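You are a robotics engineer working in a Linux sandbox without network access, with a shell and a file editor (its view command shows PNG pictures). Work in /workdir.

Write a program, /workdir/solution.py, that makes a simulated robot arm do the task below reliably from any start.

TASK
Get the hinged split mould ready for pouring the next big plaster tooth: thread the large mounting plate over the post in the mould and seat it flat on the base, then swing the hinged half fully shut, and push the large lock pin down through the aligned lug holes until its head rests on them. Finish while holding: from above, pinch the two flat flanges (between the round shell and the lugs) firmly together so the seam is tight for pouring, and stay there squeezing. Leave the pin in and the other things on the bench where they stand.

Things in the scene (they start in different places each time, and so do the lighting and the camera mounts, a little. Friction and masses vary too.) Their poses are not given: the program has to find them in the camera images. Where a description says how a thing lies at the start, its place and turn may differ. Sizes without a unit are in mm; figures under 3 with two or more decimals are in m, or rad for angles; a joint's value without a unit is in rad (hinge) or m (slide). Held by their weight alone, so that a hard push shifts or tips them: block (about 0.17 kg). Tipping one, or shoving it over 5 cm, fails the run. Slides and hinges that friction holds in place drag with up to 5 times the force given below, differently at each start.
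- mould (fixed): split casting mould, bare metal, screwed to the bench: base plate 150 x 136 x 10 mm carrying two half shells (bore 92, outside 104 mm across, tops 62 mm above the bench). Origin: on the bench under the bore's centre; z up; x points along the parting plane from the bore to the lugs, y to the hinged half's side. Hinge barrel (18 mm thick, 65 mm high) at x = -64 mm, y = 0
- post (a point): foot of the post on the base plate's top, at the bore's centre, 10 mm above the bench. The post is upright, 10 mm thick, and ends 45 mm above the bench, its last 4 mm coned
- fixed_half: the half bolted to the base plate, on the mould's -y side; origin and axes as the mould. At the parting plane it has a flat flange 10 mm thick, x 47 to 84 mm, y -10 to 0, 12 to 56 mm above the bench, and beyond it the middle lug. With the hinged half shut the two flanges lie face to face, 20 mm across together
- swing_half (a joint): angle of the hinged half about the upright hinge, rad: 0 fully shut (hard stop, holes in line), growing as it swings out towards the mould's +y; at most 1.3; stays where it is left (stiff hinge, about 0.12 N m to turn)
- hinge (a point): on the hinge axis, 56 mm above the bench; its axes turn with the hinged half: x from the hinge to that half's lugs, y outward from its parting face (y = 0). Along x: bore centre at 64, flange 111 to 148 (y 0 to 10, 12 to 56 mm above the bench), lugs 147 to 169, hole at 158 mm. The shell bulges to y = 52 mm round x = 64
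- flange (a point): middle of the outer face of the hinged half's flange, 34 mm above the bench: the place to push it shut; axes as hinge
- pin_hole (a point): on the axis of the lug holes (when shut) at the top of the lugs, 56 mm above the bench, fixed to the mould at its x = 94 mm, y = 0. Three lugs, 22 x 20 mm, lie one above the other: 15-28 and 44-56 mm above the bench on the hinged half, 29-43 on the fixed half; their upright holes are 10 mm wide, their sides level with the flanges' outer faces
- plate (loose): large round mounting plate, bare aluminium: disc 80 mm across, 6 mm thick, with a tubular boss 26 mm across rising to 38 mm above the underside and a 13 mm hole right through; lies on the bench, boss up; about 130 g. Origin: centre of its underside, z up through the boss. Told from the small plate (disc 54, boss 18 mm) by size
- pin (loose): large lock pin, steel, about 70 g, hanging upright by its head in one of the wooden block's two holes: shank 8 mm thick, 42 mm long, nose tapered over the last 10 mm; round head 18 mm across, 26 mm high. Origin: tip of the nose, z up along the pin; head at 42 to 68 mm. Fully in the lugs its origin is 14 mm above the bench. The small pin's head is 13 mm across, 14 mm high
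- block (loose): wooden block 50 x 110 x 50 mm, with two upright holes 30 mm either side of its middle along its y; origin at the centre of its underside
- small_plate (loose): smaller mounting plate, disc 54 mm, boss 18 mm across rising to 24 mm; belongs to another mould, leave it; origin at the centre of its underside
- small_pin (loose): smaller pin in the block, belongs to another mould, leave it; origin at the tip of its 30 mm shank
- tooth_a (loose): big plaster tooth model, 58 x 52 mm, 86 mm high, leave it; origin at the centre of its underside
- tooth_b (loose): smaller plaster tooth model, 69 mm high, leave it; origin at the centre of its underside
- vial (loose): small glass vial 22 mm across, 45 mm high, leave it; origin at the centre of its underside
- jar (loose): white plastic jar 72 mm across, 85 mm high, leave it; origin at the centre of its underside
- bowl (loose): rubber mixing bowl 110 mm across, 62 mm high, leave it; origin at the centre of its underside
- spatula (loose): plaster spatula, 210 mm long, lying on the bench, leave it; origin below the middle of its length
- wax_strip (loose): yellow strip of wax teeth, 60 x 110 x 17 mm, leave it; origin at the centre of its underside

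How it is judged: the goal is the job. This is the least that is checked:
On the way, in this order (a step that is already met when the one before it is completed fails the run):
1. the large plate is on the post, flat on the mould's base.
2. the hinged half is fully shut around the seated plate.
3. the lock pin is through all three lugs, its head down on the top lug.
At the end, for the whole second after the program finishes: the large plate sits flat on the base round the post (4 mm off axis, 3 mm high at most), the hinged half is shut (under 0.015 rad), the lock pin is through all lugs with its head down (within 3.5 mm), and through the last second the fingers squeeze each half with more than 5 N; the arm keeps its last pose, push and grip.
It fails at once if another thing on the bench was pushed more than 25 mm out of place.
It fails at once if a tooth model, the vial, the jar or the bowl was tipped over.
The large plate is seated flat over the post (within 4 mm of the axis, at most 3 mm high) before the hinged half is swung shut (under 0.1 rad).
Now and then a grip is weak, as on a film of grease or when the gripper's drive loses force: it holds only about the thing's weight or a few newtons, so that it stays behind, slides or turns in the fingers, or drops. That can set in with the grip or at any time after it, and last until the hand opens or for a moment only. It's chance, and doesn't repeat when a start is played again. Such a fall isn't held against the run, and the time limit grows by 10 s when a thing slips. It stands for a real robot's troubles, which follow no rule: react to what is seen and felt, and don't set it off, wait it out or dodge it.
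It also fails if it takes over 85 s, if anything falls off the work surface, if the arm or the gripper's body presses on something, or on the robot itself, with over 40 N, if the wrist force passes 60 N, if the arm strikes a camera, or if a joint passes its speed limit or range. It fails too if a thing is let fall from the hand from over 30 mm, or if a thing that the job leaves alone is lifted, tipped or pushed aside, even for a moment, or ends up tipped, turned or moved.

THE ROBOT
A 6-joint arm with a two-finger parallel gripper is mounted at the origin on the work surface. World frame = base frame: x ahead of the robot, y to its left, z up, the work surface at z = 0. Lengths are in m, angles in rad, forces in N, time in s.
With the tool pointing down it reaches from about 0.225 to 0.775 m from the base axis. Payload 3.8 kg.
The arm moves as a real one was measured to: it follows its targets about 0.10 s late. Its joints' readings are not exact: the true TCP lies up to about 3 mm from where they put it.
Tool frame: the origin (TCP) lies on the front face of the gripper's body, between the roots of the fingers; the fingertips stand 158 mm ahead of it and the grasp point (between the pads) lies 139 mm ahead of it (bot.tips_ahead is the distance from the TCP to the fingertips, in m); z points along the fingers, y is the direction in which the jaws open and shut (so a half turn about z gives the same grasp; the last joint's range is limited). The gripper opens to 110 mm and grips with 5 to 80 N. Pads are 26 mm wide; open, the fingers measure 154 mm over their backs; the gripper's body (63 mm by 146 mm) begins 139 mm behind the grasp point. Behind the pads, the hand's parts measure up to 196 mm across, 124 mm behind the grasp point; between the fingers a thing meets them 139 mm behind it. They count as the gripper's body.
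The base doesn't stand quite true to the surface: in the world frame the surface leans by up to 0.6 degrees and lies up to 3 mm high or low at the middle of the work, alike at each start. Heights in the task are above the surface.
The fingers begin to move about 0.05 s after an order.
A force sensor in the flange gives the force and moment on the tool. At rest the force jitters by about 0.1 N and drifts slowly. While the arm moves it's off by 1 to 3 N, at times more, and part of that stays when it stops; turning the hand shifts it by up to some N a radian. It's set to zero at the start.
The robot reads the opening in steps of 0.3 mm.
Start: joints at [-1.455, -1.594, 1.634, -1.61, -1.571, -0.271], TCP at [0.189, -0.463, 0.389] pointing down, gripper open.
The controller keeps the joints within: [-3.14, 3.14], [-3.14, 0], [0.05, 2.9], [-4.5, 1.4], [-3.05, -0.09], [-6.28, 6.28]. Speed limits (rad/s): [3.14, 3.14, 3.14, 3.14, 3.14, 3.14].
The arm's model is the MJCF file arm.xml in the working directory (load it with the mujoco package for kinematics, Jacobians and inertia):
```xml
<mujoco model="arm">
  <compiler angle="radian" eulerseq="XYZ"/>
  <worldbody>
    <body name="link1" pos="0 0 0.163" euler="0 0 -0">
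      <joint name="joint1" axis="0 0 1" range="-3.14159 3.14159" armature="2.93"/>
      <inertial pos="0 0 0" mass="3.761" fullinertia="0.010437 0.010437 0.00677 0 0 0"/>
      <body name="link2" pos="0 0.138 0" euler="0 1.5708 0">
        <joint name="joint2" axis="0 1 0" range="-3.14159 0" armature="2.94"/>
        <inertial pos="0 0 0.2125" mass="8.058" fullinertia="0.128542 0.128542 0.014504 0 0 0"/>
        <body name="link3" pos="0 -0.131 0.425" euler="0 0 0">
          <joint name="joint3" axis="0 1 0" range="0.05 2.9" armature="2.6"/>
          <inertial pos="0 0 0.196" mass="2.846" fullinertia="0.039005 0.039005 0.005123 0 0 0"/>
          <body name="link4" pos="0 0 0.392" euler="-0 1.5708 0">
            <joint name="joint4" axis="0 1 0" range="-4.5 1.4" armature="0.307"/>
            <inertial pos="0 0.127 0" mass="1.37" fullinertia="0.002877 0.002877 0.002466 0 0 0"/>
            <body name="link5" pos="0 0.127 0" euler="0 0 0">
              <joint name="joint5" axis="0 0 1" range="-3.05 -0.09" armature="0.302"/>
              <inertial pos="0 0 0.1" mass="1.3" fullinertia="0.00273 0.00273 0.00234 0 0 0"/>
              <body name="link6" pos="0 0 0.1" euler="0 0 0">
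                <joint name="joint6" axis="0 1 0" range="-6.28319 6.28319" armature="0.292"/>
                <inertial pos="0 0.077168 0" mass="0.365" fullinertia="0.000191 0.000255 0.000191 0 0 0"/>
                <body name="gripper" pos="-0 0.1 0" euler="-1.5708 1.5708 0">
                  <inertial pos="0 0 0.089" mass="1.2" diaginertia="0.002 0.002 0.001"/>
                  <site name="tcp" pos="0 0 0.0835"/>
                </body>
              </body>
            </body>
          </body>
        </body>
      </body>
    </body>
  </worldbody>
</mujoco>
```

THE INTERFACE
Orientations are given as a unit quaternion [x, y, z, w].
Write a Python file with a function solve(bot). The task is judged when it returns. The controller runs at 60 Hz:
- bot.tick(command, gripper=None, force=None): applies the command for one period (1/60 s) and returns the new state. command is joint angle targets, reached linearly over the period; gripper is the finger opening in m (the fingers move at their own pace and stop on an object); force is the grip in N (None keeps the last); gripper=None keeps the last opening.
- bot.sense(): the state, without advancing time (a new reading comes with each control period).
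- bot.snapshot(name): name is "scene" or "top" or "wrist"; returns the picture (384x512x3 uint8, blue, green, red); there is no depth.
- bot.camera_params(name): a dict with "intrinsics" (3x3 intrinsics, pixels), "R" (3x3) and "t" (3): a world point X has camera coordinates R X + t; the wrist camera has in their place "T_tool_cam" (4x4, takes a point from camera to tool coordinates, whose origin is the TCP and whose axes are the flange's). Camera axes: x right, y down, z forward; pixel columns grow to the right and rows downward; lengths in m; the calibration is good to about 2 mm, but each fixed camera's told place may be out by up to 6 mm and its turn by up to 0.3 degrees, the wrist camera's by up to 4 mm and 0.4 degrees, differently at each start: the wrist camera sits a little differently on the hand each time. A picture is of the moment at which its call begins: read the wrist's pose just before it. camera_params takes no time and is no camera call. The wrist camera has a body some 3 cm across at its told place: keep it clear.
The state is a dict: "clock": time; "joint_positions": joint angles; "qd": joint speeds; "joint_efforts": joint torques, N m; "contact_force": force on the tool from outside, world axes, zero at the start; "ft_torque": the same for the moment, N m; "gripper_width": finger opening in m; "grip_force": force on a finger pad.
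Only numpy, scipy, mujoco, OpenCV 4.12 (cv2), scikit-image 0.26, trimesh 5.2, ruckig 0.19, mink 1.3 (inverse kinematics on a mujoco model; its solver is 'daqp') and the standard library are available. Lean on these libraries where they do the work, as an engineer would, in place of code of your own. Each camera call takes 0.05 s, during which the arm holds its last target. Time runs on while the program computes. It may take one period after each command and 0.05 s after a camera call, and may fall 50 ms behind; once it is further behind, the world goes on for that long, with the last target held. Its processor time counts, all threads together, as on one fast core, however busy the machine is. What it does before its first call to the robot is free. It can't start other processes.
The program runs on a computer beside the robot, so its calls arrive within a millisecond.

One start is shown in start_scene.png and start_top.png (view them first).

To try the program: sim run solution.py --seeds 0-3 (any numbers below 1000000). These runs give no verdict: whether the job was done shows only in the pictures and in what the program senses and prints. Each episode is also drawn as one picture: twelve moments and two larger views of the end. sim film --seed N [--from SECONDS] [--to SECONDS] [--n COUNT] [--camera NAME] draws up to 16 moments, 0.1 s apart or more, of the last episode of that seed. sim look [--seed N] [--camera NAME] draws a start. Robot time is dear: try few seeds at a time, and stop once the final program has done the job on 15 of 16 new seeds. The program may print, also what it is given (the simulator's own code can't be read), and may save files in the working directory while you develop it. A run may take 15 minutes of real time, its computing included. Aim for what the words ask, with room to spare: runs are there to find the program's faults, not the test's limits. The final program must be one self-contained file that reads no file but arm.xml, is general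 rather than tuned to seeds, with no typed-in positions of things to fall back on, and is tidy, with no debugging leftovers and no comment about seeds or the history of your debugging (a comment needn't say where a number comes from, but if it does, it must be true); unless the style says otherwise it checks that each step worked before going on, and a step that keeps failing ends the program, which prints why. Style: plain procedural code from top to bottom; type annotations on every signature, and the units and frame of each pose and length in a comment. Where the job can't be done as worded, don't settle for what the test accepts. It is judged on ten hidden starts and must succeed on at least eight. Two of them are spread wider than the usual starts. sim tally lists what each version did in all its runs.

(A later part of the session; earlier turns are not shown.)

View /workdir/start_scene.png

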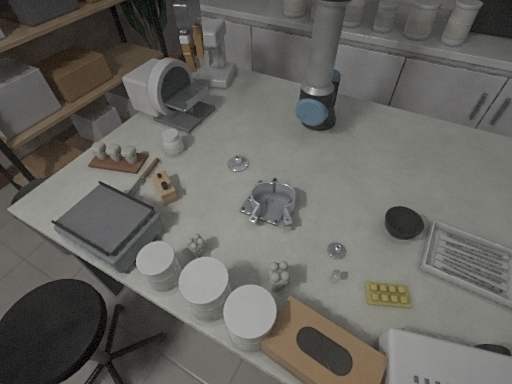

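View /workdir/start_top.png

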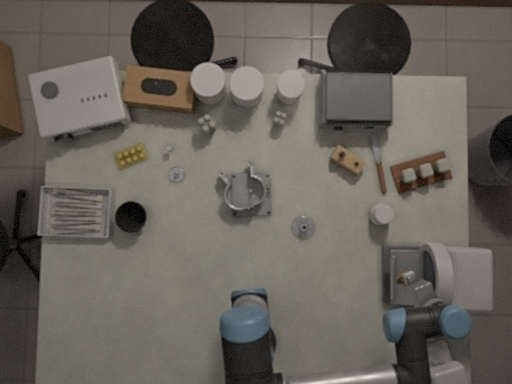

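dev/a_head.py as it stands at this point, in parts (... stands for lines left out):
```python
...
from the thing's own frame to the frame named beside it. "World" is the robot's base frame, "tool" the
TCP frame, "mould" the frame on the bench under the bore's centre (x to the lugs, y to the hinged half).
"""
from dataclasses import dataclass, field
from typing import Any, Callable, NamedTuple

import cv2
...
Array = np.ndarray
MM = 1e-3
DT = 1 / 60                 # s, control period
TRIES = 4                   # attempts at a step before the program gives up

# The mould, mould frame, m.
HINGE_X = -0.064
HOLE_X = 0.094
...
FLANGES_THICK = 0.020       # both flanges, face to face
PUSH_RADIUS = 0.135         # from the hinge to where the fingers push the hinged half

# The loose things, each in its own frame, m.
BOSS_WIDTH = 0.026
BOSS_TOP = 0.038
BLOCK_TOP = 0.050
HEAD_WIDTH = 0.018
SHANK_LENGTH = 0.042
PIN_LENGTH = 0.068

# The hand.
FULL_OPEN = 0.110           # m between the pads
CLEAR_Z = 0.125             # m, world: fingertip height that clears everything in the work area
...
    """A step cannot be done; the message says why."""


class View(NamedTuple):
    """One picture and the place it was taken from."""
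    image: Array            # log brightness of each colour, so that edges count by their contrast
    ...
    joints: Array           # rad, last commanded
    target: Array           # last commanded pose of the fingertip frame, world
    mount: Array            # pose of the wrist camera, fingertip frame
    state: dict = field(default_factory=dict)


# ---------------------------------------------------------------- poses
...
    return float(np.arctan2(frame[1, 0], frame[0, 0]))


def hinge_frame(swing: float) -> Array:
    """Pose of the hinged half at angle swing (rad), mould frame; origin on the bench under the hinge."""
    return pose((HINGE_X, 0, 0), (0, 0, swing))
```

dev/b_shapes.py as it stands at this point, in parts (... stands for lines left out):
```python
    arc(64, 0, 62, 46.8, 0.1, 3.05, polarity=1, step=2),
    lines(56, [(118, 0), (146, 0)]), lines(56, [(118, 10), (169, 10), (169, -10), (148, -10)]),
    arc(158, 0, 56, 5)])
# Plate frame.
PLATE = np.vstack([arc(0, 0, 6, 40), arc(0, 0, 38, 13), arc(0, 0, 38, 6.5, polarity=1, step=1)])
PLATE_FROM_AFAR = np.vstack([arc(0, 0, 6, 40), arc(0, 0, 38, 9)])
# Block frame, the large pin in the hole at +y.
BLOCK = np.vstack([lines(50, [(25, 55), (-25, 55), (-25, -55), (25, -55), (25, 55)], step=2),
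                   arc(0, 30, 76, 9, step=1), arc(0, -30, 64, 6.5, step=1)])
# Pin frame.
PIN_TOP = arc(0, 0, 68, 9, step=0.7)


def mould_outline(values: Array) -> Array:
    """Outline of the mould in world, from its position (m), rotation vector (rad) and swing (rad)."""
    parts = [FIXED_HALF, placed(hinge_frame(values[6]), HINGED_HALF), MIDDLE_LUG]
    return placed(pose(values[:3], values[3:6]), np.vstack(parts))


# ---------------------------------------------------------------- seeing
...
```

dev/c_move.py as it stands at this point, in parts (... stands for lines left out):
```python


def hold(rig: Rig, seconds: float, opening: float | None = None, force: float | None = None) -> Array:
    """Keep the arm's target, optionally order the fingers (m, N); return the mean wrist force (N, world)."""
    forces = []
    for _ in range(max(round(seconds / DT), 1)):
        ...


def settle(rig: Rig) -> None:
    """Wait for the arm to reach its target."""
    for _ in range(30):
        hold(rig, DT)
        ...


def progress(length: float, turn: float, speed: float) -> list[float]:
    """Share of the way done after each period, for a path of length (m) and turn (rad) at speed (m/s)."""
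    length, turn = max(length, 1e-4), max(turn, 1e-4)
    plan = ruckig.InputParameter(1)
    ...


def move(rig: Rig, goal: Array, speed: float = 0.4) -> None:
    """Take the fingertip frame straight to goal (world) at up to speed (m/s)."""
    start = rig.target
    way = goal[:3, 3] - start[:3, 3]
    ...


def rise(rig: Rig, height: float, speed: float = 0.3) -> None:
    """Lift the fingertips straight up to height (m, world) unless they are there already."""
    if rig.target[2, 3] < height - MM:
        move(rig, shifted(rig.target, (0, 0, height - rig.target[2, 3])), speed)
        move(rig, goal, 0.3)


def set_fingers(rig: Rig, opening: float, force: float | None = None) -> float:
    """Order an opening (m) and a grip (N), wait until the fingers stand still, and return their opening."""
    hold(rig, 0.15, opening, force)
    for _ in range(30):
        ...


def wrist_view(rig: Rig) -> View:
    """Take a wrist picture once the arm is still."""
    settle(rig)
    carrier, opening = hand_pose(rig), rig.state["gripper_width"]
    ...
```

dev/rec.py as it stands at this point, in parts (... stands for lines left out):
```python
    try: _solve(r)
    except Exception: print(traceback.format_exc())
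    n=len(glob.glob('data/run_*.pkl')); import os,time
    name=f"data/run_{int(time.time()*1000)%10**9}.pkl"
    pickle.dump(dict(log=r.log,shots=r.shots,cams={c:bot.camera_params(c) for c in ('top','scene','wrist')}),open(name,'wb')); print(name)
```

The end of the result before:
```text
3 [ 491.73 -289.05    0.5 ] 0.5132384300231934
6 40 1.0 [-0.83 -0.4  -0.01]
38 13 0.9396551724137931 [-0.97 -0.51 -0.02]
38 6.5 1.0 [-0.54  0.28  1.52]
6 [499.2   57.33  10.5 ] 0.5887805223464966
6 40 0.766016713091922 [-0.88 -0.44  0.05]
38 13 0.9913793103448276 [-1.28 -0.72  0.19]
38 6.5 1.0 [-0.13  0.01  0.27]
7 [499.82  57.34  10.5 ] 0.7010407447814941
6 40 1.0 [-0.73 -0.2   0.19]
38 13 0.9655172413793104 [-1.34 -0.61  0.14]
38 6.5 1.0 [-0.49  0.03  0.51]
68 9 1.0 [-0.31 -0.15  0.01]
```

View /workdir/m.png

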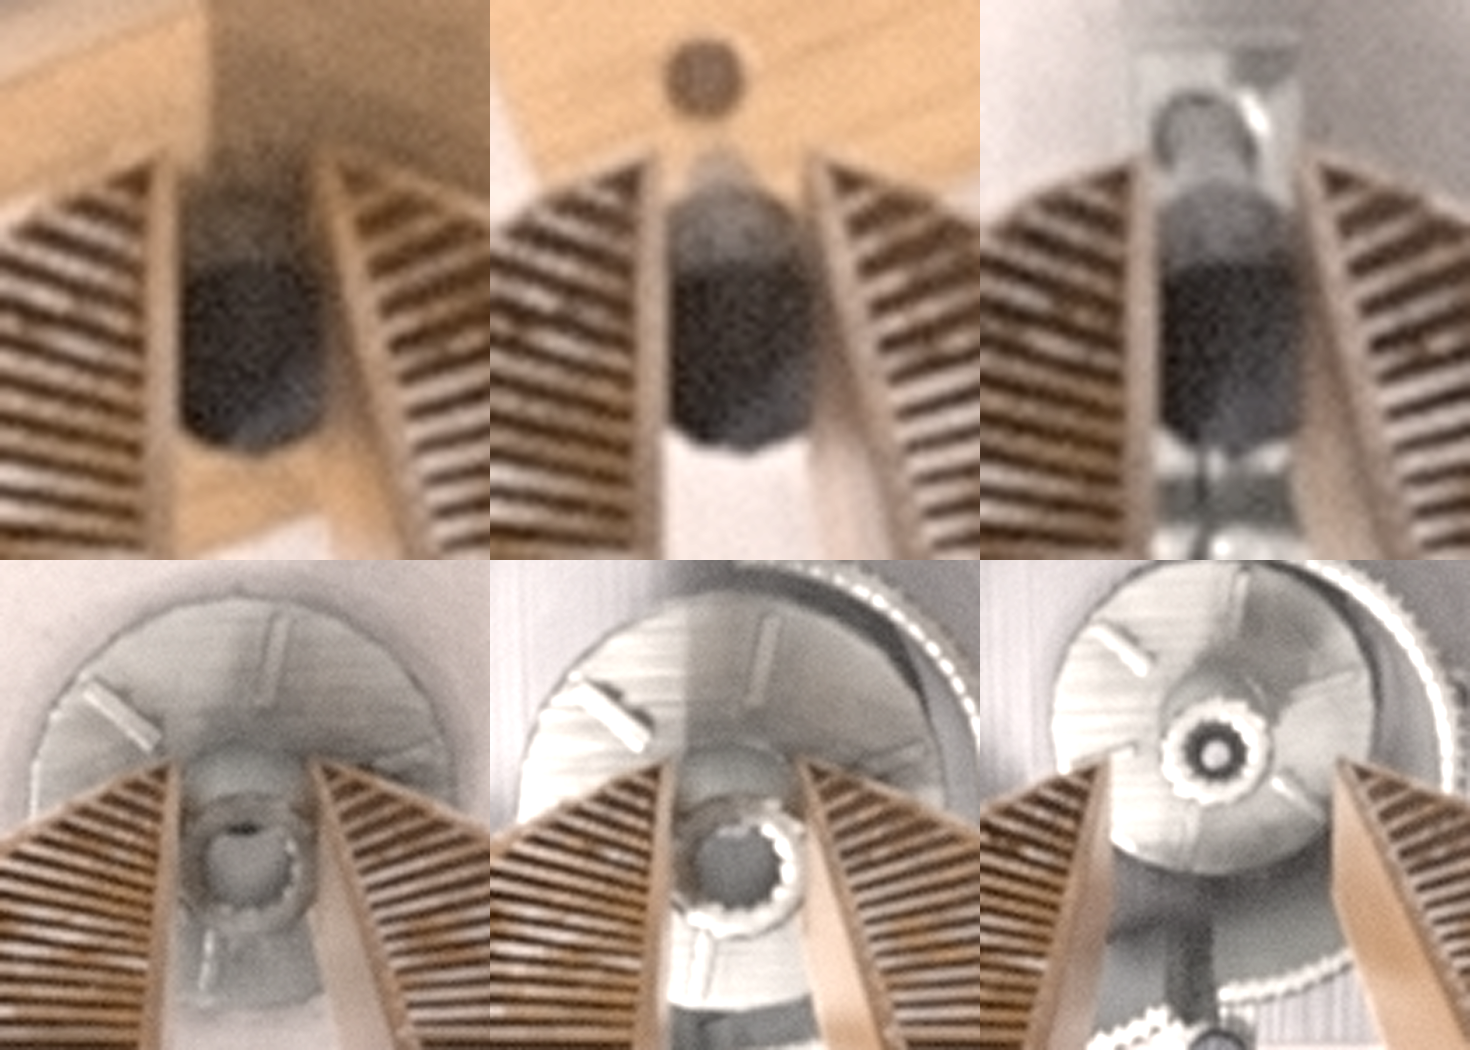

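```bash
cd /workdir; python - <<'E'
s=open('dev/a_head.py').read()
s=s.replace('''TRIES = 4                   # attempts at a step before the program gives up
''','''TRIES = 4                   # attempts at a step before the program gives up
DOWN = np.array([0.0, 0.0, -1.0])
''')
s=s.replace('''BOSS_WIDTH = 0.026
BOSS_TOP = 0.038
BLOCK_TOP = 0.050
HEAD_WIDTH = 0.018
SHANK_LENGTH = 0.042
PIN_LENGTH = 0.068
''','''BOSS_WIDTH = 0.026
BOSS_TOP = 0.038
BLOCK_TOP = 0.050
BLOCK_HOLE_Y = 0.030
HEAD_WIDTH = 0.018
SHANK_LENGTH = 0.042
PIN_LENGTH = 0.068
''')
s=s.replace('''CLEAR_Z =''','''PAD_HALF_WIDTH = 0.013      # m, along the tool's x
FINGER_THICK = 0.0105       # m from a pad to its finger's back, near the tip
TIP_STIFFNESS = 4000.0      # N/m, of the shut fingers pressed on something end-on
PLATE_GRIP = 40.0           # N
PIN_GRIP = 30.0             # N
SEAM_GRIP = 40.0            # N
CLEAR_Z =''')
s=s.replace('''class View(''','''class Setback(Exception):
    """An attempt went wrong in a way that another attempt may mend."""


class View(''')
s=s.replace('''    state: dict = field(default_factory=dict)
''','''    state: dict             # the latest readings
    held_width: float = 0.0     # m between the pads when the thing now held was gripped; 0 if none is
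    lost_at: Array | None = None    # where the fingertips were when that thing left them, world, m
''')
s=s.replace("from dataclasses import dataclass, field","from dataclasses import dataclass")
s=s.replace('''def hinge_frame(''','''def point_in(frame: Array, point: Array | tuple) -> Array:
    """A point (m) of the pose's own frame, in the parent frame."""
    return frame[:3, :3] @ point + frame[:3, 3]


def turn_between(first: Array, second: Array) -> Array:
    """Rotation vector (rad) from one pose to another, in the first one's axes."""
    return Rotation.from_matrix(first[:3, :3].T @ second[:3, :3]).as_rotvec()


def mould_frame(mould: Array) -> Array:
    """Level pose of the mould in world, true at the height of the lugs.

    mould holds its position (world, m), its rotation vector (rad) and the hinged half's swing (rad).
    """
    centre = point_in(pose(mould[:3], mould[3:6]), (0, 0, LUG_TOP))
    return pose(centre + LUG_TOP * DOWN, (0, 0, mould[5]))


def hinge_frame(''')
open('dev/a_head.py','w').write(s)

s=open('dev/b_shapes.py').read()
s=s.replace('''PLATE = np.vstack([arc(0, 0, 6, 40), arc(0, 0, 38, 13), arc(0, 0, 38, 6.5, polarity=1, step=1)])
PLATE_FROM_AFAR = np.vstack([arc(0, 0, 6, 40), arc(0, 0, 38, 9)])''','''DISC = arc(0, 0, 6, 39.6)
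BOSS = np.vstack([arc(0, 0, 38, 12.4), arc(0, 0, 38, 6.5, polarity=1, step=1)])
PLATE = np.vstack([DISC, BOSS])
PLATE_FROM_AFAR = np.vstack([DISC, arc(0, 0, 38, 9)])''').replace("# Plate frame.","# Plate frame. The bevelled edges show a little inside their full radii.")
s=s.replace('''PIN_TOP = arc(0, 0, 68, 9, step=0.7)
''','''PIN_TOP = arc(0, 0, 68, 8.9, step=0.7)
PIN_FROM_ABOVE = np.vstack([PIN_TOP, arc(0, 0, 42, 8.9, -1.2, 1.2, step=0.7)])      # seen from above and from +x
# A pin lying level, seen from above: origin in the middle of its head, x towards its nose.
LYING_HEAD = lines(0, [(13, 4), (13, 9), (-13, 9), (-13, -9), (13, -9), (13, -4)], step=1)
LYING_SHANK = lines(0, [(14, -4), (45, -4), (55, -2), (55, 2), (45, 4), (14, 4)])
LYING_PIN = np.vstack([LYING_HEAD, LYING_SHANK])
''')
s=s.replace('''def mould_outline(values: Array) -> Array:
    """Outline of the mould in world, from its position (m), rotation vector (rad) and swing (rad)."""
    parts = [FIXED_HALF, placed(hinge_frame(values[6]), HINGED_HALF), MIDDLE_LUG]
    return placed(pose(values[:3], values[3:6]), np.vstack(parts))
''','''def mould_outline(mould: Array) -> Array:
    """Outline of the mould in world, from its position (m), rotation vector (rad) and swing (rad)."""
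    parts = [FIXED_HALF, placed(hinge_frame(mould[6]), HINGED_HALF), MIDDLE_LUG]
    return placed(pose(mould[:3], mould[3:6]), np.vstack(parts))
''')
s+='''
def fit_pose(views: list[View], mount: Array, outline: Array, guess: Array, spread: tuple[float, ...]) -> Array:
    """Pose of a rigid outline in world, sought near the pose guess.

    spread: how far it may be from there, along (m) and about (rad) its own x, y and z.
    """
    def model(values: Array) -> Array:
        return placed(guess @ pose(values[:3], values[3:]), outline)

    values = fit(views, mount, model, np.zeros(6), np.array(spread))[0]
    return guess @ pose(values[:3], values[3:])


def support(view: View, mount: Array, frame: Array, parts: list[Array]) -> float:
    """Share of its edges that the least well seen part shows, for a thing at this pose (world)."""
    shares = []
    for part in parts:
        outline = placed(frame, part)
        pixels, _, weight = find_edges(view, mount, outline, 2.5)
        miss = np.linalg.norm(pixels - project(view.intrinsics, view.carrier @ mount, outline[:, :3]), axis=1)
        shares.append(float(np.mean(weight * (miss < 1.2))))
    return min(shares)

'''
open('dev/b_shapes.py','w').write(s)
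E
cat > dev/c_move.py <<'E'

# ---------------------------------------------------------------- moving and feeling

def hand_pose(rig: Rig) -> Array:
    """Measured pose of the fingertip frame (the tool frame moved out to the fingertips), world."""
    rig.kinematics.update(rig.state["joint_positions"])
    tcp = rig.kinematics.get_transform_frame_to_world("tcp", "site").as_matrix()
    return tcp @ pose((0, 0, rig.bot.tips_ahead))


def tick(rig: Rig, opening: float | None = None, force: float | None = None) -> None:
    """Run one control period, and note where the hand was if what it held has gone."""
    rig.state = rig.bot.tick(rig.joints, opening, force)
    if rig.held_width and rig.state["gripper_width"] < 0.5 * rig.held_width:
        rig.held_width, rig.lost_at = 0.0, hand_pose(rig)[:3, 3]


def command(rig: Rig, target: Array) -> None:
    """Send the fingertip frame to target (world) in one period, or in more if a joint would be too fast."""
    task = mink.FrameTask("tcp", "site", position_cost=1.0, orientation_cost=1.0)
    task.set_target(mink.SE3.from_matrix(target @ pose((0, 0, -rig.bot.tips_ahead))))
    rig.kinematics.update(rig.joints)
    for _ in range(2):
        rig.kinematics.integrate_inplace(mink.solve_ik(rig.kinematics, [task], DT, "daqp", damping=1e-7), DT)
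    if np.linalg.norm(task.compute_error(rig.kinematics)) > 2 * MM:
        raise StepFailed(f"the arm cannot reach {np.round(target[:3, 3], 3)}")
    start, end = rig.joints, rig.kinematics.q
    periods = int(np.abs(end - start).max() / (2.4 * DT)) + 1
    for rig.joints in np.linspace(start, end, periods + 1)[1:]:
        tick(rig)
    rig.target = target


def hold(rig: Rig, seconds: float, opening: float | None = None, force: float | None = None) -> Array:
    """Keep the arm's target, optionally order the fingers (m, N); return the mean wrist force (N, world)."""
    forces = []
    for _ in range(max(round(seconds / DT), 1)):
        tick(rig, opening, force)
        forces.append(rig.state["contact_force"])
    return np.mean(forces, 0)


def settle(rig: Rig) -> None:
    """Wait for the arm to reach its target."""
    for _ in range(24):
        tick(rig)
        if np.abs(rig.state["joint_positions"] - rig.joints).max() < 2e-4:
            return


def resting_force(rig: Rig) -> Array:
    """The wrist force (N, world) with the arm at rest, against which contacts are judged."""
    settle(rig)
    return hold(rig, 0.08)


def progress(length: float, turn: float, speed: float) -> list[float]:
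    """Share of the way done after each period, for a path of length (m) and turn (rad) at speed (m/s)."""
    length, turn = max(length, 1e-4), max(turn, 1e-4)
    plan = ruckig.InputParameter(1)
    plan.current_position, plan.target_position = [0.0], [1.0]
    plan.max_velocity = [min(speed / length, 1.8 / turn)]
    plan.max_acceleration = [min(1.5 / length, 6.0 / turn)]
    plan.max_jerk = [min(15.0 / length, 60.0 / turn)]
    motion = ruckig.Trajectory(1)
    ruckig.Ruckig(1).calculate(plan, motion)
    return [motion.at_time(min(t, motion.duration))[0][0] for t in np.arange(DT, motion.duration + DT, DT)]


def move(rig: Rig, goal: Array, speed: float = 0.4) -> None:
    """Take the fingertip frame straight to goal (world) at up to speed (m/s)."""
    start = rig.target
    way, turn = goal[:3, 3] - start[:3, 3], turn_between(start, goal)
    lean = np.linalg.norm(turn[:2])         # leaning the hand swings the wrist round the fingertips
    for share in progress(np.linalg.norm(way) + 0.3 * lean, np.linalg.norm(turn), speed):
        command(rig, shifted(start @ pose(turn=share * turn), share * way))


def rise(rig: Rig, height: float, speed: float = 0.3) -> None:
    """Lift the fingertips straight up to height (m, world) unless they are there already."""
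    if rig.target[2, 3] < height - MM:
        move(rig, shifted(rig.target, (0, 0, height - rig.target[2, 3])), speed)


def press(rig: Rig, direction: Array, distance: float, speed: float, limit: float, rest: Array) -> Array | None:
    """Advance by up to distance (m) along direction (world) at speed (m/s), stopping if limit (N) is felt.

    rest is the wrist force without contact. Returns the force that stopped it (N, world), or None.
    """
    start = rig.target
    for share in progress(distance, 0, speed) + [1.0] * 6:
        command(rig, shifted(start, direction * distance * share))
        force = rig.state["contact_force"] - rest
        if np.linalg.norm(force) > limit:
            lag = (rig.target - hand_pose(rig))[:3, 3] @ direction
            command(rig, shifted(rig.target, -direction * lag))
            return force
    return None


def lower(rig: Rig, goal: Array, speed: float = 0.09) -> None:
    """Go level to above goal (fingertip pose, world), then down to it; back off if something is in the way."""
    above = shifted(goal, (0, 0, rig.target[2, 3] - goal[2, 3]))
    move(rig, above)
    if press(rig, DOWN, above[2, 3] - goal[2, 3], speed, 8.0, resting_force(rig)) is not None:
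        move(rig, above, 0.2)
        raise Setback("the hand met something on its way down")


def touch(rig: Rig, distance: float, limit: float) -> float | None:
    """Press the fingertips down with limit N; return the surface's height (m, world), or None if distance m is free."""
    force = press(rig, DOWN, distance, 0.015, limit, resting_force(rig))
    return None if force is None else rig.target[2, 3] + force[2] / TIP_STIFFNESS


def set_fingers(rig: Rig, opening: float, force: float | None = None) -> float:
    """Order an opening (m) and a grip (N), wait until the fingers stand still, and return their opening."""
    rig.held_width = 0.0
    hold(rig, 0.15, opening, force)
    for _ in range(30):
        before = rig.state["gripper_width"]
        hold(rig, 0.05)
        if abs(rig.state["gripper_width"] - before) < 0.4 * MM:
            break
    return rig.state["gripper_width"]


def wrist_view(rig: Rig) -> View:
    """Take a wrist picture once the arm is still."""
    settle(rig)
    carrier, opening = hand_pose(rig), rig.state["gripper_width"]
    image = cv2.GaussianBlur(log_brightness(rig.bot.snapshot("wrist")), None, 0.6)
    intrinsics = rig.bot.camera_params("wrist")["intrinsics"]
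    return View(image, intrinsics, carrier, clear_of_hand(intrinsics, rig.mount, opening))


def look_at(rig: Rig, point: Array, yaw: float, distance: float = VIEW_DISTANCE) -> View:
    """Wrist picture from distance (m) nearly straight above point (world, m), the hand open and at yaw (rad)."""
    goal = hand_down(point, yaw) @ pose((0.045, 0, -distance - rig.mount[2, 3]))
    goal[2, 3] = max(goal[2, 3], CLEAR_Z - 0.015)
    rise(rig, CLEAR_Z)
    hold(rig, DT, FULL_OPEN)
    move(rig, goal)
    return wrist_view(rig)

E
cat > dev/d_task.py <<'E'

# ---------------------------------------------------------------- finding things

def survey(rig: Rig) -> tuple[Array, list[Array], list[Array]]:
    """Rough places from the top camera: the mould's values, and likely xy of plate and block (world, m), best first."""
    params = rig.bot.camera_params("top")
    camera = np.linalg.inv(np.r_[np.c_[params["R"], params["t"]], [[0, 0, 0, 1]]])
    image = log_brightness(rig.bot.snapshot("top"))
    view = View(image, params["intrinsics"], np.eye(4), np.ones(image.shape[:2], np.float32))
    middle, reach = np.array([0.52, 0.0, 0.05]), (0.26, 0.50)      # the bench within the arm's reach, world

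    moulds = [np.array([0, 0, 0, 0, 0, yaw, swing]) for yaw in np.arange(-1.44, 1.45, 0.12)
              for swing in np.arange(0.3, 1.31, 0.16)]
    outlines = [np.vstack([mould_outline(each), placed(pose(turn=each[3:6]), BASE_PLATE)]) for each in moulds]
    score, mould_xy, which = search(view, camera, outlines, middle, reach, 0.0035, 3.0)[0]
    if score < 0.25:
        raise StepFailed("the top camera does not show the mould")

    blocks = [placed(pose(turn=(0, 0, yaw)), BLOCK) for yaw in np.arange(0, 2 * np.pi, 0.13)]
    block_places = [xy for _, xy, _ in search(view, camera, blocks, middle, reach, 0.003, 4.0)]
    plate_places = [xy for _, xy, _ in search(view, camera, [PLATE_FROM_AFAR], middle * (1, 1, 0.2), reach, 0.002, 0.5)
                    if np.linalg.norm(xy - block_places[0]) > 0.06 and np.linalg.norm(xy - mould_xy) > 0.1]
    return moulds[which] + np.r_[mould_xy, np.zeros(5)], plate_places, block_places[:TRIES]


def match_mould(rig: Rig, view: View, mould: Array, yaws: Array, swings: Array, reach: float) -> Array:
    """The mould's values in a wrist view, trying these yaws and swings (rad) within reach (m) of its place."""
    tried = [np.r_[0, 0, mould[2:5], yaw, swing] for yaw in yaws for swing in swings]
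    _, xy, which = search(view, rig.mount, [mould_outline(each) for each in tried],
                          point_in(mould_frame(mould), (0, 0, LUG_TOP)), (reach, reach), 0.002, 3.0)[0]
    mould, _, seen = fit([view], rig.mount, mould_outline, tried[which] + np.r_[xy, np.zeros(5)], MOULD_SPREAD)
    if seen < 0.3:
        raise StepFailed(f"the wrist camera does not show the mould ({seen:.0%} of its edges)")
    return mould


def calibrate_on_mould(rig: Rig, mould: Array) -> Array:
    """Measure the mould and, with it, where the wrist camera really sits; return the mould's values.

    Three views with the hand turned between them fix the camera's sideways place, and a touch its height.
    """
    views, fits = [], []
    for turn in (0.5 * np.pi, np.pi, 1.5 * np.pi):
        views.append(look_at(rig, point_in(mould_frame(mould), (0.01, 0.02, RIM_TOP)), mould[5] + turn, 0.285))
        steps = np.zeros(1) if fits else np.arange(-4, 5)
        mould = match_mould(rig, views[-1], mould, mould[5] + 0.05 * steps, mould[6] + 0.06 * steps, 0.035)
        fits.append(mould)
    mould, rig.mount, seen = fit(views, rig.mount, mould_outline, np.mean(fits, 0), MOULD_SPREAD, (2, 2, 1.5, 1.5), fits)
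    if seen < 0.3:
        raise StepFailed("the views of the mould do not agree")

    frame = mould_frame(mould)
    hold(rig, DT, 0.0, 20.0)
    lower(rig, frame @ hand_down((PINCH_X, -0.005, LUG_TOP + 0.009), np.pi))
    flange_top = touch(rig, 0.02, 8.0)
    if flange_top is None:
        raise StepFailed("the fixed half's flange is not where it was seen")
    error = flange_top - LUG_TOP - frame[2, 3]
    rig.mount = shifted(rig.mount, (0, 0, -error))
    return mould + np.r_[0, 0, error, np.zeros(4)]


def review_mould(rig: Rig, mould: Array) -> tuple[Array, View]:
    """Look at the mould again; return its values and the view."""
    view = look_at(rig, point_in(mould_frame(mould), (0.02, 0, RIM_TOP)), mould[5] + np.pi)
    seen = match_mould(rig, view, mould, mould[5:6], np.arange(0, 1.31, 0.025), 0.004)
    seen[2] = mould[2]          # the touch told the height better
    return seen, view


def around(point: Array) -> list[Array]:
    """Places (world xy, m) from which to hunt for something dropped at point: there first, then round it."""
    steps = [(0, 0), (-0.2, 0), (0.17, 0), (-0.05, -0.3), (-0.05, 0.3), (-0.25, -0.3), (-0.25, 0.3)]
    return [np.clip(point[:2] + step, (0.36, -0.40), (0.72, 0.40)) for step in steps]


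def spot_plate(rig: Rig, view: View, place: Array, bench: float, tumbled: bool) -> Array | None:
    """Pose of the large plate (world) near place (xy, m), lying on the bench (height, m) or, if tumbled, anyhow."""
    leans = [(0.0, 0.0, 0.0)]
    if tumbled:
        leans += [(tilt * np.cos(way), tilt * np.sin(way), 0.0) for tilt in (0.25, 0.5, 0.75)
                  for way in np.arange(0, 2 * np.pi, 0.52)]
    tried = [pose((0, 0, bench + height), lean) for lean in leans
             for height in ((0, 0.015, 0.03, 0.045, 0.062) if tumbled else (0,))]
    spread = (0.01, 0.01, 0.01, 0.2, 0.2, 1e-4) if tumbled else (0.01, 0.01, 0.0005, 1e-4, 1e-4, 1e-4)
    peaks = search(view, rig.mount, [placed(each, PLATE) for each in tried], np.r_[place, bench + 0.02],
                   (0.12, 0.17), 0.002 if tumbled else 0.0015, 1.5)
    poses = [fit_pose([view], rig.mount, PLATE, shifted(tried[which], (*xy, 0)), spread) for _, xy, which in peaks[:3]]
    shares = [support(view, rig.mount, each, [DISC, BOSS]) for each in poses]
    return poses[int(np.argmax(shares))] if max(shares) > 0.35 else None


def find_plate(rig: Rig, mould: Array, places: list[Array], tumbled: bool) -> Array:
    """Pose of the large plate (world), sought at each of places (xy, m) in turn."""
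    yaw, bench = mould[5] + np.pi, mould[2]
    for place in places:
        view = look_at(rig, np.r_[place, bench + RIM_TOP], yaw)
        plate = spot_plate(rig, view, place, bench, tumbled)
        if plate is not None and np.linalg.norm(plate[:2, 3] - place) > 0.03:
            view = look_at(rig, np.r_[plate[:2, 3], bench + RIM_TOP], yaw)
            plate = spot_plate(rig, view, plate[:2, 3], bench, tumbled)
        if plate is not None and tumbled:
            second = look_at(rig, np.r_[plate[:2, 3] + (0, 0.08), bench + RIM_TOP], yaw)
            plate = fit_pose([view, second], rig.mount, PLATE, plate, (0.01, 0.01, 0.01, 0.2, 0.2, 1e-4))
        if plate is not None:
            return plate
    raise StepFailed("the large plate is nowhere to be seen")


def is_seated(rig: Rig, view: View, mould: Array) -> bool:
    """Whether the view shows the large plate flat on the base, round the post."""
    seat = shifted(mould_frame(mould), (0, 0, BASE_TOP))
    plate = fit_pose([view], rig.mount, PLATE, seat, (0.003, 0.003, 0.003, 0.05, 0.05, 1e-4))
    off = np.linalg.inv(seat) @ plate
    return bool(support(view, rig.mount, plate, [DISC, BOSS]) > 0.3 and np.linalg.norm(off[:2, 3]) < 0.003
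                and off[2, 3] < 0.005 and off[2, 2] > np.cos(0.1))


def find_pin_in_block(rig: Rig, mould: Array, places: list[Array]) -> tuple[Array, Array | None]:
    """The block's xy (world, m), sought at each of places, and the large pin's pose (world) if it hangs there."""
    turns = [pose((0, 0, mould[2]), (0, 0, yaw)) for yaw in np.arange(0, 2 * np.pi, 0.07)]
    for place in places:
        view = look_at(rig, np.r_[place, mould[2] + BLOCK_TOP + 0.02], mould[5] + np.pi)
        _, xy, which = search(view, rig.mount, [placed(each, BLOCK) for each in turns],
                              np.r_[place, mould[2] + BLOCK_TOP], (0.05, 0.05), 0.0015, 3.0)[0]
        block = fit_pose([view], rig.mount, BLOCK, shifted(turns[which], (*xy, 0)), (0.01, 0.01, 0.0005, 1e-4, 1e-4, 0.1))
        if support(view, rig.mount, block, [BLOCK]) < 0.3:
            continue
        hung = [pose(point_in(block, (0, y, BLOCK_TOP - SHANK_LENGTH))) for y in (BLOCK_HOLE_Y, -BLOCK_HOLE_Y)]
        pins = [fit_pose([view], rig.mount, PIN_TOP, each, (0.002, 0.002, 1e-4, 1e-4, 1e-4, 1e-4)) for each in hung]
        shares = [support(view, rig.mount, each, [PIN_TOP]) for each in pins]
        return block[:2, 3], pins[int(np.argmax(shares))] if max(shares) > 0.55 else None
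    raise StepFailed("the wooden block is nowhere to be seen")


def spot_lying_pin(rig: Rig, view: View, place: Array, bench: float, reach: tuple[float, float]) -> Array | None:
    """Pose (world; origin mid-head, x to the nose) of a lying pin within reach (m) of place (xy, m)."""
    tried = [pose((0, 0, bench + floor + HEAD_WIDTH / 2), (0, 0, yaw)) for floor in (0, BLOCK_TOP)
             for yaw in np.arange(0, 2 * np.pi, 0.12)]
    peaks = search(view, rig.mount, [placed(each, LYING_PIN) for each in tried],
                   np.r_[place, bench + HEAD_WIDTH / 2], reach, 0.0015, 3.0)
    poses = [fit_pose([view], rig.mount, LYING_PIN, shifted(tried[which], (*xy, 0)), (0.005, 0.005, 0.002, 1e-4, 1e-4, 0.2))
             for _, xy, which in peaks[:6]]
    shares = [support(view, rig.mount, each, [LYING_HEAD, LYING_SHANK]) for each in poses]
    return poses[int(np.argmax(shares))] if max(shares) > 0.45 else None


def find_lying_pin(rig: Rig, mould: Array, place: Array) -> Array | None:
    """Pose of a dropped pin (world; origin mid-head, x to the nose), if it lies still in sight of place (xy, m)."""
    yaw, bench = mould[5] + np.pi, mould[2]
    pin = spot_lying_pin(rig, look_at(rig, np.r_[place, bench], yaw, 0.40), place, bench, (0.15, 0.24))
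    for _ in range(TRIES):
        if pin is None:
            break
        before = pin[:3, 3]
        pin = spot_lying_pin(rig, look_at(rig, before, yaw), before[:2], bench, (0.08, 0.08))
        if pin is not None and np.linalg.norm(pin[:2, 3] - before[:2]) < 0.003:
            return pin
    return None


# ---------------------------------------------------------------- handling things

def grip(rig: Rig, opening: float, width: float, force: float) -> None:
    """Close from opening (m) on a thing of this width (m) with force (N); close again if the grip comes up weak."""
    for _ in range(TRIES):
        closed = set_fingers(rig, 0.0, force)
        if not 0.5 * width < closed < width + 0.004:
            set_fingers(rig, opening)
            raise Setback(f"the fingers closed to {closed / MM:.1f} mm on a thing of {width / MM:.0f} mm")
        if rig.state["grip_force"] > 0.6 * force:
            rig.held_width, rig.lost_at = closed, None
            return
        set_fingers(rig, opening)
    raise StepFailed("the gripper gives no force")


def check_held(rig: Rig) -> None:
    """Raise a Setback if the hand has lost what it gripped."""
    if not rig.held_width:
        raise Setback("it slipped out of the fingers")


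def pose_in_hand(rig: Rig, outline: Array, expected: Array) -> Array:
    """Pose of the held thing (fingertip frame): expected, unless the camera shows that it slid or turned."""
    view = wrist_view(rig)._replace(carrier=np.eye(4))
    pivot = pose((0, 0, -0.01))

    def slipped(values: Array) -> Array:
        return pivot @ pose((values[0], 0, values[1]), (0, values[2], 0)) @ np.linalg.inv(pivot) @ expected

    def model(values: Array) -> Array:
        return placed(slipped(values), outline)

    fits = [fit([view], rig.mount, model, np.array([0, slide, turn]), np.array([0.0005, 0.004, 0.1]))
            for slide in (-0.006, 0.0, 0.006, 0.012, 0.018) for turn in (-0.15, 0.0, 0.15)]
    values, _, seen = max(fits, key=itemgetter(2))
    unmoved = fit([view], rig.mount, model, np.zeros(3), np.array([0.0005, 0.0005, 0.005]))[2]
    if unmoved > 0.75 * seen:
        return expected
    print(f"it has slid {values[1] / MM:.0f} mm and turned {np.degrees(values[2]):.0f} degrees in the fingers")
    return slipped(values)


def sink(rig: Rig, floor: float, speed: float, rest: Array) -> None:
    """Lower the hand to floor (m, world) at speed (m/s), giving way sideways, until it gets no further."""
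    stalls = 0
    while stalls < 2 and rig.target[2, 3] > floor + 0.1 * MM:
        before = rig.target[2, 3]
        force = press(rig, DOWN, before - floor, speed, 5.0, rest)
        check_held(rig)
        if force is not None:
            if np.linalg.norm(force[:2]) < 0.3 * force[2]:
                return
            move(rig, shifted(rig.target, np.r_[force[:2] * 0.12 * MM, 0.2 * MM]), 0.03)
            hold(rig, 0.1)
            stalls = stalls + 1 if before - rig.target[2, 3] < 0.3 * MM else 0


def thread(rig: Rig, home: Array, depth: float) -> bool:
    """Thread the held thing on or in, depth (m) deep, ending at the fingertip pose home (world).

    If it lands beside the opening, places round about are felt for. Returns whether it went home.
    """
    entry = home[2, 3] + depth
    ring = [(0.0035 * np.cos(way), 0.0035 * np.sin(way)) for way in yaw_of(home) + np.pi / 3 * np.array([0, 3, 1, 4, 2, 5])]
    for offset in [(0, 0), *ring]:
        move(rig, shifted(home, (*offset, depth + 0.006)), 0.12)
        rest = resting_force(rig)
        sink(rig, entry - 0.010, 0.015, rest)
        if rig.target[2, 3] < entry - 0.009:
            sink(rig, home[2, 3] + 0.005, 0.03, rest)
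            sink(rig, home[2, 3] - 0.003, 0.012, rest)
        if rig.target[2, 3] < entry - 0.018:
            return True
        rise(rig, entry + 0.006, 0.05)
    return False


def fit_in(rig: Rig, seat: Array, depth: float, outline: Array | None, held: Array) -> None:
    """Bring the held thing from above to its pose seat (world) and thread it depth (m) deep.

    held is its pose in the fingertip frame; with an outline, the camera checks that first.
    """
    for _ in range(2):
        check_held(rig)
        if outline is not None:
            held = pose_in_hand(rig, outline, held)
        if thread(rig, seat @ np.linalg.inv(held), depth):
            return
        rise(rig, rig.target[2, 3] + 0.02)
    raise StepFailed("the held thing will not go in, and is still held")


# ---------------------------------------------------------------- the job

def place_plate(rig: Rig, mould: Array, plate: Array) -> None:
    """Take the plate from its pose (world) by the boss and thread it over the post."""
    frame = mould_frame(mould)
    upright = hand_down(plate[:3, 3], mould[5] + np.pi)
    lean = Rotation.align_vectors(plate[:3, 2], -DOWN)[0].as_rotvec()
    upright[:3, :3] = pose(turn=lean)[:3, :3] @ upright[:3, :3]
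    grasp = upright @ pose((0, 0, -0.014))
    held = np.linalg.inv(grasp) @ upright @ pose(turn=(np.pi, 0, 0))
    hold(rig, DT, 0.046)
    move(rig, shifted(grasp @ pose((0, 0, -0.04)), (0, 0, max(CLEAR_Z - grasp[2, 3] - 0.04, 0))))
    lower(rig, grasp @ pose((0, 0, -0.04)), 0.2)
    if press(rig, grasp[:3, 2], 0.04, 0.06, 8.0, resting_force(rig)) is not None:
        move(rig, rig.target @ pose((0, 0, -0.003)))
        held = np.linalg.inv(rig.target) @ grasp @ held
    grip(rig, 0.046, BOSS_WIDTH, PLATE_GRIP)
    move(rig, rig.target @ pose((0, 0, -0.03)), 0.15)
    rise(rig, CLEAR_Z)
    check_held(rig)
    seat = frame @ pose((0, 0, BASE_TOP), (0, 0, np.pi))
    move(rig, shifted(seat @ np.linalg.inv(held), (0, 0, 0.1)))
    fit_in(rig, seat, POST_TOP - BASE_TOP, PLATE, held)
    set_fingers(rig, 0.04)


def seat_plate(rig: Rig, mould: Array, places: list[Array]) -> Array:
    """Step 1: seat the large plate, first sought at places (world xy, m); return the mould's values."""
    for attempt in range(TRIES):
        plate = find_plate(rig, mould, places, tumbled=attempt > 0)
        centre = mould_frame(mould)[:3, 3]
        try:
            if np.linalg.norm(plate[:3, 3] - centre + BASE_TOP * DOWN) > 0.004:
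                place_plate(rig, mould, plate)
            where = centre
        except Setback as setback:
            print(f"plate: {setback}")
            where = rig.target[:3, 3] if rig.lost_at is None else rig.lost_at
        if np.linalg.norm(where[:2] - centre[:2]) < 0.05:
            mould, view = review_mould(rig, mould)
            if is_seated(rig, view, mould):
                return mould
        places = around(where)
    raise StepFailed("the large plate would not seat on the base")


def shut_mould(rig: Rig, mould: Array) -> Array:
    """Step 2: push the hinged half shut with the back of the closed fingers; return the mould's values."""
    pusher = hand_down((PUSH_RADIUS, FLANGES_THICK / 2 + FINGER_THICK, 0.038), np.pi)     # hinge frame
    for _ in range(TRIES):
        frame, start, nearly = mould_frame(mould), mould[6] + 0.045, 0.02
        try:
            hold(rig, DT, 0.0, 20.0)
            lower(rig, frame @ hinge_frame(start) @ pusher)
            rest = resting_force(rig)
            for share in progress((start - nearly) * PUSH_RADIUS, start - nearly, 0.08):
                command(rig, frame @ hinge_frame(start + share * (nearly - start)) @ pusher)
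                if np.linalg.norm(rig.state["contact_force"] - rest) > 25:
                    break
            else:
                press(rig, -frame[:3, 1], 0.012, 0.012, 14.0, resting_force(rig) * (0, 0, 1) + rest * (1, 1, 0))
            move(rig, rig.target @ pose((0, -0.005, 0)), 0.05)
        except Setback as setback:
            print(f"hinged half: {setback}")
        mould, view = review_mould(rig, mould)
        if not is_seated(rig, view, mould):
            raise StepFailed("the plate is no longer seated")
        if mould[6] < 0.007:
            return mould
    raise StepFailed(f"the hinged half stays {mould[6]:.3f} rad open")


def take_hanging_pin(rig: Rig, mould: Array, pin: Array) -> Array:
    """Draw the pin (pose in world) out of the block; return its pose in the fingertip frame."""
    grasp = hand_down(point_in(pin, (0, 0, SHANK_LENGTH + 0.005)), mould[5] + np.pi)
    hold(rig, DT, 0.036)
    lower(rig, shifted(grasp, (0, 0, 0.028)), 0.2)
    lower(rig, grasp, 0.05)
    settle(rig)
    grip(rig, 0.036, HEAD_WIDTH, PIN_GRIP)
    move(rig, shifted(grasp, (0, 0, 0.045)), 0.08)
    return np.linalg.inv(grasp) @ pose(pin[:3, 3], (0, 0, mould[5]))


def take_lying_pin(rig: Rig, pin: Array) -> Array:
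    """Pick up a lying pin (pose in world, origin mid-head); return the pin frame's pose in the fingertip frame.

    The hand leans back over the head, so that leaning it the other way will stand the pin up.
    """
    lean = 0.65
    leaning = pose(turn=(0, -lean, 0)) @ hand_down((0, 0, 0), 0)
    corner = PAD_HALF_WIDTH * np.array([np.cos(lean), 0, np.sin(lean)])     # from the pads' lowest corner to the tips
    options = [pin @ pose(corner + (-0.003, 0, -HEAD_WIDTH / 2)) @ leaning @ pose(turn=(0, 0, half)) for half in (0, np.pi)]
    grasp = min(options, key=itemgetter((0, 0)))
    hold(rig, DT, 0.036)
    lower(rig, shifted(grasp, (0, 0, 0.02)))
    floor = touch(rig, 0.03, 4.0)
    if floor is None:
        raise Setback("there is nothing under the pin")
    move(rig, shifted(grasp, (0, 0, floor - grasp[2, 3] + MM)), 0.03)
    settle(rig)
    grip(rig, 0.036, HEAD_WIDTH, PIN_GRIP)
    nose = pose((PIN_LENGTH - 0.013, 0, 0), (0, -np.pi / 2, 0))
    return np.linalg.inv(shifted(grasp, (0, 0, MM))) @ pin @ nose


def place_pin(rig: Rig, mould: Array, held: Array) -> None:
    """Carry the held pin (pose in the fingertip frame) round the open bore and lower it into the lugs."""
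    frame = mould_frame(mould)
    height = frame[2, 3] + CLEAR_Z + 0.02
    rise(rig, height)
    check_held(rig)
    seat = frame @ pose((HOLE_X, 0, LUG_TOP - SHANK_LENGTH))
    upright = held[2, 2] < -0.99
    if not upright:
        # Let the hand lean to one side and a little towards the robot, whichever side is the smaller turn.
        behind = np.linalg.inv(held)[:3, 2] * -1
        outward = np.arctan2(seat[1, 3], seat[0, 3]) - np.arctan2(behind[1], behind[0])
        seats = [pose(seat[:3, 3], (0, 0, outward + side)) for side in (2.2, -2.2)]
        seat = seats[int(np.argmin([(each @ np.linalg.inv(held))[0, 0] for each in seats]))]
    above = seat @ np.linalg.inv(held)
    above[2, 3] = height
    here = point_in(np.linalg.inv(frame), rig.target[:3, 3])
    if here[0] < 0.03:
        move(rig, shifted(above, frame[:3, 1] * np.sign(here[1]) * 0.09))
        check_held(rig)
    move(rig, above)
    fit_in(rig, seat, SHANK_LENGTH, PIN_FROM_ABOVE if upright else None, held)
    set_fingers(rig, 0.036)


def press_pin_home(rig: Rig, mould: Array, head_top: float) -> bool:
    """Push on the pin's head, thought to be head_top (m) above the bench; return whether it rests on the lugs."""
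    frame, home = mould_frame(mould), LUG_TOP + PIN_LENGTH - SHANK_LENGTH
    start = frame @ hand_down((HOLE_X, 0, head_top + 0.008), np.pi)
    rise(rig, start[2, 3])
    move(rig, shifted(start, (0, 0, rig.target[2, 3] - start[2, 3])))
    set_fingers(rig, 0.0, 20.0)
    move(rig, start, 0.05)
    for force in (8.0, 25.0):
        top = touch(rig, rig.target[2, 3] - frame[2, 3] - home + 0.012, force)
        rise(rig, rig.target[2, 3] + 0.008, 0.1)
        if top is None or abs(top - frame[2, 3] - home) < 0.002:
            return top is not None
    return False


def pin_in_lugs(rig: Rig, mould: Array) -> bool:
    """Whether the wrist camera shows the pin's head over the lug holes."""
    hole = point_in(mould_frame(mould), (HOLE_X, 0, LUG_TOP))
    view = look_at(rig, hole, mould[5] + np.pi)
    pins = [fit_pose([view], rig.mount, PIN_TOP, pose(hole + depth * DOWN), (0.002, 0.002, 0.005, 1e-4, 1e-4, 1e-4))
            for depth in (SHANK_LENGTH, SHANK_LENGTH / 2)]
    return max(support(view, rig.mount, pin, [PIN_TOP]) for pin in pins) > 0.7


def take_pin(rig: Rig, mould: Array, block: Array, where: Array) -> Array:
    """Pick up the pin last known at where (world, m), block being the block's xy; return its pose in the hand."""
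    if np.linalg.norm(where[:2] - block) < 0.06:
        hanging = find_pin_in_block(rig, mould, [block])[1]
        if hanging is not None:
            return take_hanging_pin(rig, mould, hanging)
    for place in around(where):
        lying = find_lying_pin(rig, mould, place)
        if lying is not None:
            return take_lying_pin(rig, lying)
    raise StepFailed("the large pin is nowhere to be seen")


def lock_mould(rig: Rig, mould: Array, block_places: list[Array]) -> None:
    """Step 3: put the large pin through the lugs and push it home; the block is sought at block_places (xy, m)."""
    block, hanging = find_pin_in_block(rig, mould, block_places)
    if hanging is None:
        raise StepFailed("the large pin is not in the block")
    hole, where = point_in(mould_frame(mould), (HOLE_X, 0, LUG_TOP)), hanging[:3, 3]
    for attempt in range(TRIES):
        try:
            if np.linalg.norm(where[:2] - hole[:2]) < 0.02 and pin_in_lugs(rig, mould):
                head_top = LUG_TOP + PIN_LENGTH
            else:
                held = take_pin(rig, mould, block, where) if attempt else take_hanging_pin(rig, mould, hanging)
                place_pin(rig, mould, held)
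                head_top = point_in(rig.target @ held, (0, 0, PIN_LENGTH))[2] - mould[2] + 0.004
            where = hole
            if press_pin_home(rig, mould, head_top):
                return
            print("pin: its head does not rest on the lugs")
        except Setback as setback:
            print(f"pin: {setback}")
            where = where if rig.lost_at is None else rig.lost_at
    raise StepFailed("the large pin would not go home in the lugs")


def pinch_seam(rig: Rig, mould: Array) -> None:
    """Step 4: pinch the two flanges from above, centred so that both pads press, and keep squeezing."""
    frame = mould_frame(mould)
    across = frame[:3, 1]
    for _ in range(TRIES):
        set_fingers(rig, 0.04)
        try:
            lower(rig, frame @ hand_down((PINCH_X, 0, 0.02), np.pi))
        except Setback as setback:
            print(f"seam: {setback}")
            continue
        rest = resting_force(rig)
        set_fingers(rig, 0.0, 12.0)
        for _ in range(6):
            uneven = (hold(rig, 0.1) - rest) @ across
            if abs(uneven) < 1.5:
                break
            move(rig, shifted(rig.target, across * np.clip(uneven * 0.15, -1, 1) * MM), 0.02)
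            hold(rig, 0.1)
        set_fingers(rig, 0.0, SEAM_GRIP)
        uneven = (hold(rig, 0.2) - rest) @ across
        width, squeeze = rig.state["gripper_width"], rig.state["grip_force"]
        print(f"seam: {squeeze:.0f} N across {width / MM:.1f} mm, {abs(uneven):.1f} N uneven")
        if abs(width - FLANGES_THICK + 0.002) < 0.003 and squeeze - abs(uneven) > 0.6 * SEAM_GRIP:
            return
    raise StepFailed("the flanges could not be pinched firmly")


def solve(bot: Any) -> None:
    """Do the job; if a step keeps failing, print why and stop."""
    cv2.setNumThreads(1)
    kinematics = mink.Configuration(mujoco.MjModel.from_xml_path("arm.xml"))
    state = bot.sense()
    mount = pose((0, 0, -bot.tips_ahead)) @ bot.camera_params("wrist")["T_tool_cam"]
    rig = Rig(bot, kinematics, np.array(state["joint_positions"]), np.eye(4), mount, state)
    rig.target = hand_pose(rig)
    try:
        mould, plate_places, block_places = survey(rig)
        mould = calibrate_on_mould(rig, mould)
        mould = seat_plate(rig, mould, plate_places)
        print(f"plate seated at {rig.state['clock']:.1f} s")
        mould = shut_mould(rig, mould)
        print(f"mould shut ({mould[6]:.3f} rad) at {rig.state['clock']:.1f} s")
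        lock_mould(rig, mould, block_places)
        print(f"pin home at {rig.state['clock']:.1f} s")
        pinch_seam(rig, mould)
        print(f"holding the seam at {rig.state['clock']:.1f} s")
    except (StepFailed, Setback) as failure:
        print(f"stopped: {failure}")
E
python - <<'E'
s=open('/workdir/dev/a_head.py').read()
s=s.replace("from typing import","from operator import itemgetter\nfrom typing import")
s=s.replace("# The loose things,","# How far a fit may move the mould's position (m), rotation vector (rad) and swing (rad).\nMOULD_SPREAD = np.array([0.01, 0.01, 0.004, 0.004, 0.004, 0.1, 0.1])\n\n# The loose things,")
open('/workdir/dev/a_head.py','w').write(s)
E
cat dev/a_head.py dev/b_shapes.py dev/c_move.py dev/d_task.py > solution.py
cat > dev/rec.py <<'E'

_solve=solve
_LOG=[]; _NOW=[0]
def _wrap(name,fmt):
    f=globals()[name]
    def g(*a,**k):
        r=f(*a,**k); _LOG.append(f"{_NOW[0]:.2f} {name} {fmt(a,r)}"); return r
    globals()[name]=g
_p=lambda T: None if T is None else (np.round(T[:3,3]*1000,1), np.round(T[:3,2],2), np.round(T[:3,0],2))
_wrap('support',lambda a,r:f"{r:.2f} {_p(a[2])}")
_wrap('match_mould',lambda a,r:np.round(r*1000,1))
_wrap('calibrate_on_mould',lambda a,r:(np.round(r*1000,1),np.round(a[0].mount[:3,3]*1000,1)))
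_wrap('press',lambda a,r:(round(a[2]*1000,1),None if r is None else np.round(r,1),np.round(a[0].target[:3,3]*1000,1)))
_wrap('touch',lambda a,r:r)
_wrap('set_fingers',lambda a,r:(a[1:],round(r*1000,1),round(a[0].state['grip_force'],1)))
_wrap('pose_in_hand',lambda a,r:(_p(a[2]),_p(r)))
class _Rec:
    def __init__(s,b): s.b=b; s.log=[]; s.shots=[]; s.tips_ahead=b.tips_ahead; s.last=None; s.hook=globals().get('_HOOK')
    def tick(s,q,g=None,f=None):
        if s.hook: g,f=s.hook(s,g,f)
        st=s.b.tick(q,g,f); s.log.append((np.array(q),g,f,st)); s.last=st; _NOW[0]=st['clock']; return st
    def sense(s): s.last=s.b.sense(); return s.last
    def camera_params(s,n): return s.b.camera_params(n)
    def snapshot(s,n):
        im=s.b.snapshot(n); s.shots.append((n,s.last,im)); return im
def solve(bot):
    import pickle,traceback,time
    np.set_printoptions(suppress=True,linewidth=170)
    r=_Rec(bot)
    try: _solve(r)
    except Exception: print(traceback.format_exc())
    name=f"data/run_{int(time.time()*1000)%10**9}"
    pickle.dump(dict(log=r.log,shots=r.shots,cams={c:bot.camera_params(c) for c in ('top','scene','wrist')}),open(name+'.pkl','wb')); print(name)
    open(name+'.txt','w').write('\n'.join(_LOG)+'\n')
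E
cat solution.py dev/rec.py > dev/try1.py; time sim run dev/try1.py --seeds 2-4
```

```text
seed 2: ran (59.69 s, 1.86 s of it while the program computed)
  peaks (forces smoothed over 0.04 s; joint_speed as a share of its limit): {'wrist_N': 24.77, 'joint_speed': 0.7}
  printed:
    plate seated at 22.8 s
    mould shut (-0.001 rad) at 30.0 s
    it has slid 6 mm and turned 15 degrees in the fingers
    pin: its head does not rest on the lugs
    stopped: the arm cannot reach [0.761 0.001 0.11 ]
    data/run_221751265
seed 3: ran (15.35 s, 0.67 s of it while the program computed)
  peaks (forces smoothed over 0.04 s; joint_speed as a share of its limit): {'wrist_N': 9.81, 'joint_speed': 0.61}
  printed:
    Traceback (most recent call last):
      File "/workdir/dev/try1.py", line 1038, in solve
        try: _solve(r)
             ~~~~~~^^^
      File "/workdir/dev/try1.py", line 999, in solve
        mould = seat_plate(rig, mould, plate_places)
      File "/workdir/dev/try1.py", line 800, in seat_plate
        place_plate(rig, mould, plate)
        ~~~~~~~~~~~^^^^^^^^^^^^^^^^^^^
      File "/workdir/dev/try1.py", line 784, in place_plate
        move(rig, rig.target @ pose((0, 0, -0.03)), 0.15)
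        ~~~~^^^^^^^^^^^^^^^^^^^^^^^^^^^^^^^^^^^^^^^^^^^^^
      File "/workdir/dev/try1.py", line 442, in move
        for share in progress(np.linalg.norm(way) + 0.3 * lean, np.linalg.norm(turn), speed):
                     ~~~~~~~~^^^^^^^^^^^^^^^^^^^^^^^^^^^^^^^^^^^^^^^^^^^^^^^^^^^^^^^^^^^^^^^
      File "/workdir/dev/try1.py", line 433, in progress
        ruckig.Ruckig(1).calculate(plan, motion)
        ~~~~~~~~~~~~~~~~~~~~~~~~~~^^^^^^^^^^^^^^
    ruckig.RuckigError: 
    [ruckig] error in step 1, dof: 0 input: 
    inp.current_position = [0]
    inp.current_velocity = [0]
    inp.current_acceleration = [0]
    inp.target_position = [1]
    inp.target_velocity = [0]
    inp.target_acceleration = [0]
    inp.max_velocity = [4.999999999999997]
    inp.max_acceleration = [49.99999999999998]
    inp.max_jerk = [499.9999999999998]
    inp.max_position = [inf]
    inp.min_position = [-inf]
    
    
    data/run_221644318
seed 4: ran (47.45 s, 1.25 s of it while the program computed)
  peaks (forces smoothed over 0.04 s; joint_speed as a share of its limit): {'wrist_N': 24.93, 'joint_speed': 0.6}
  printed:
    plate seated at 22.9 s
    mould shut (-0.004 rad) at 30.0 s
    pin home at 42.9 s
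    seam: 40 N across 17.8 mm, 0.8 N uneven
    holding the seam at 46.1 s
    data/run_221725827
seed 2 drawn, picture: /workdir/pics/film_6_2.png
seed 3 drawn, picture: /workdir/pics/film_6_3.png
seed 4 drawn, picture: /workdir/pics/film_6_4.png
3 run

real	2m23.748s
user	0m0.057s
sys	0m0.009s
```

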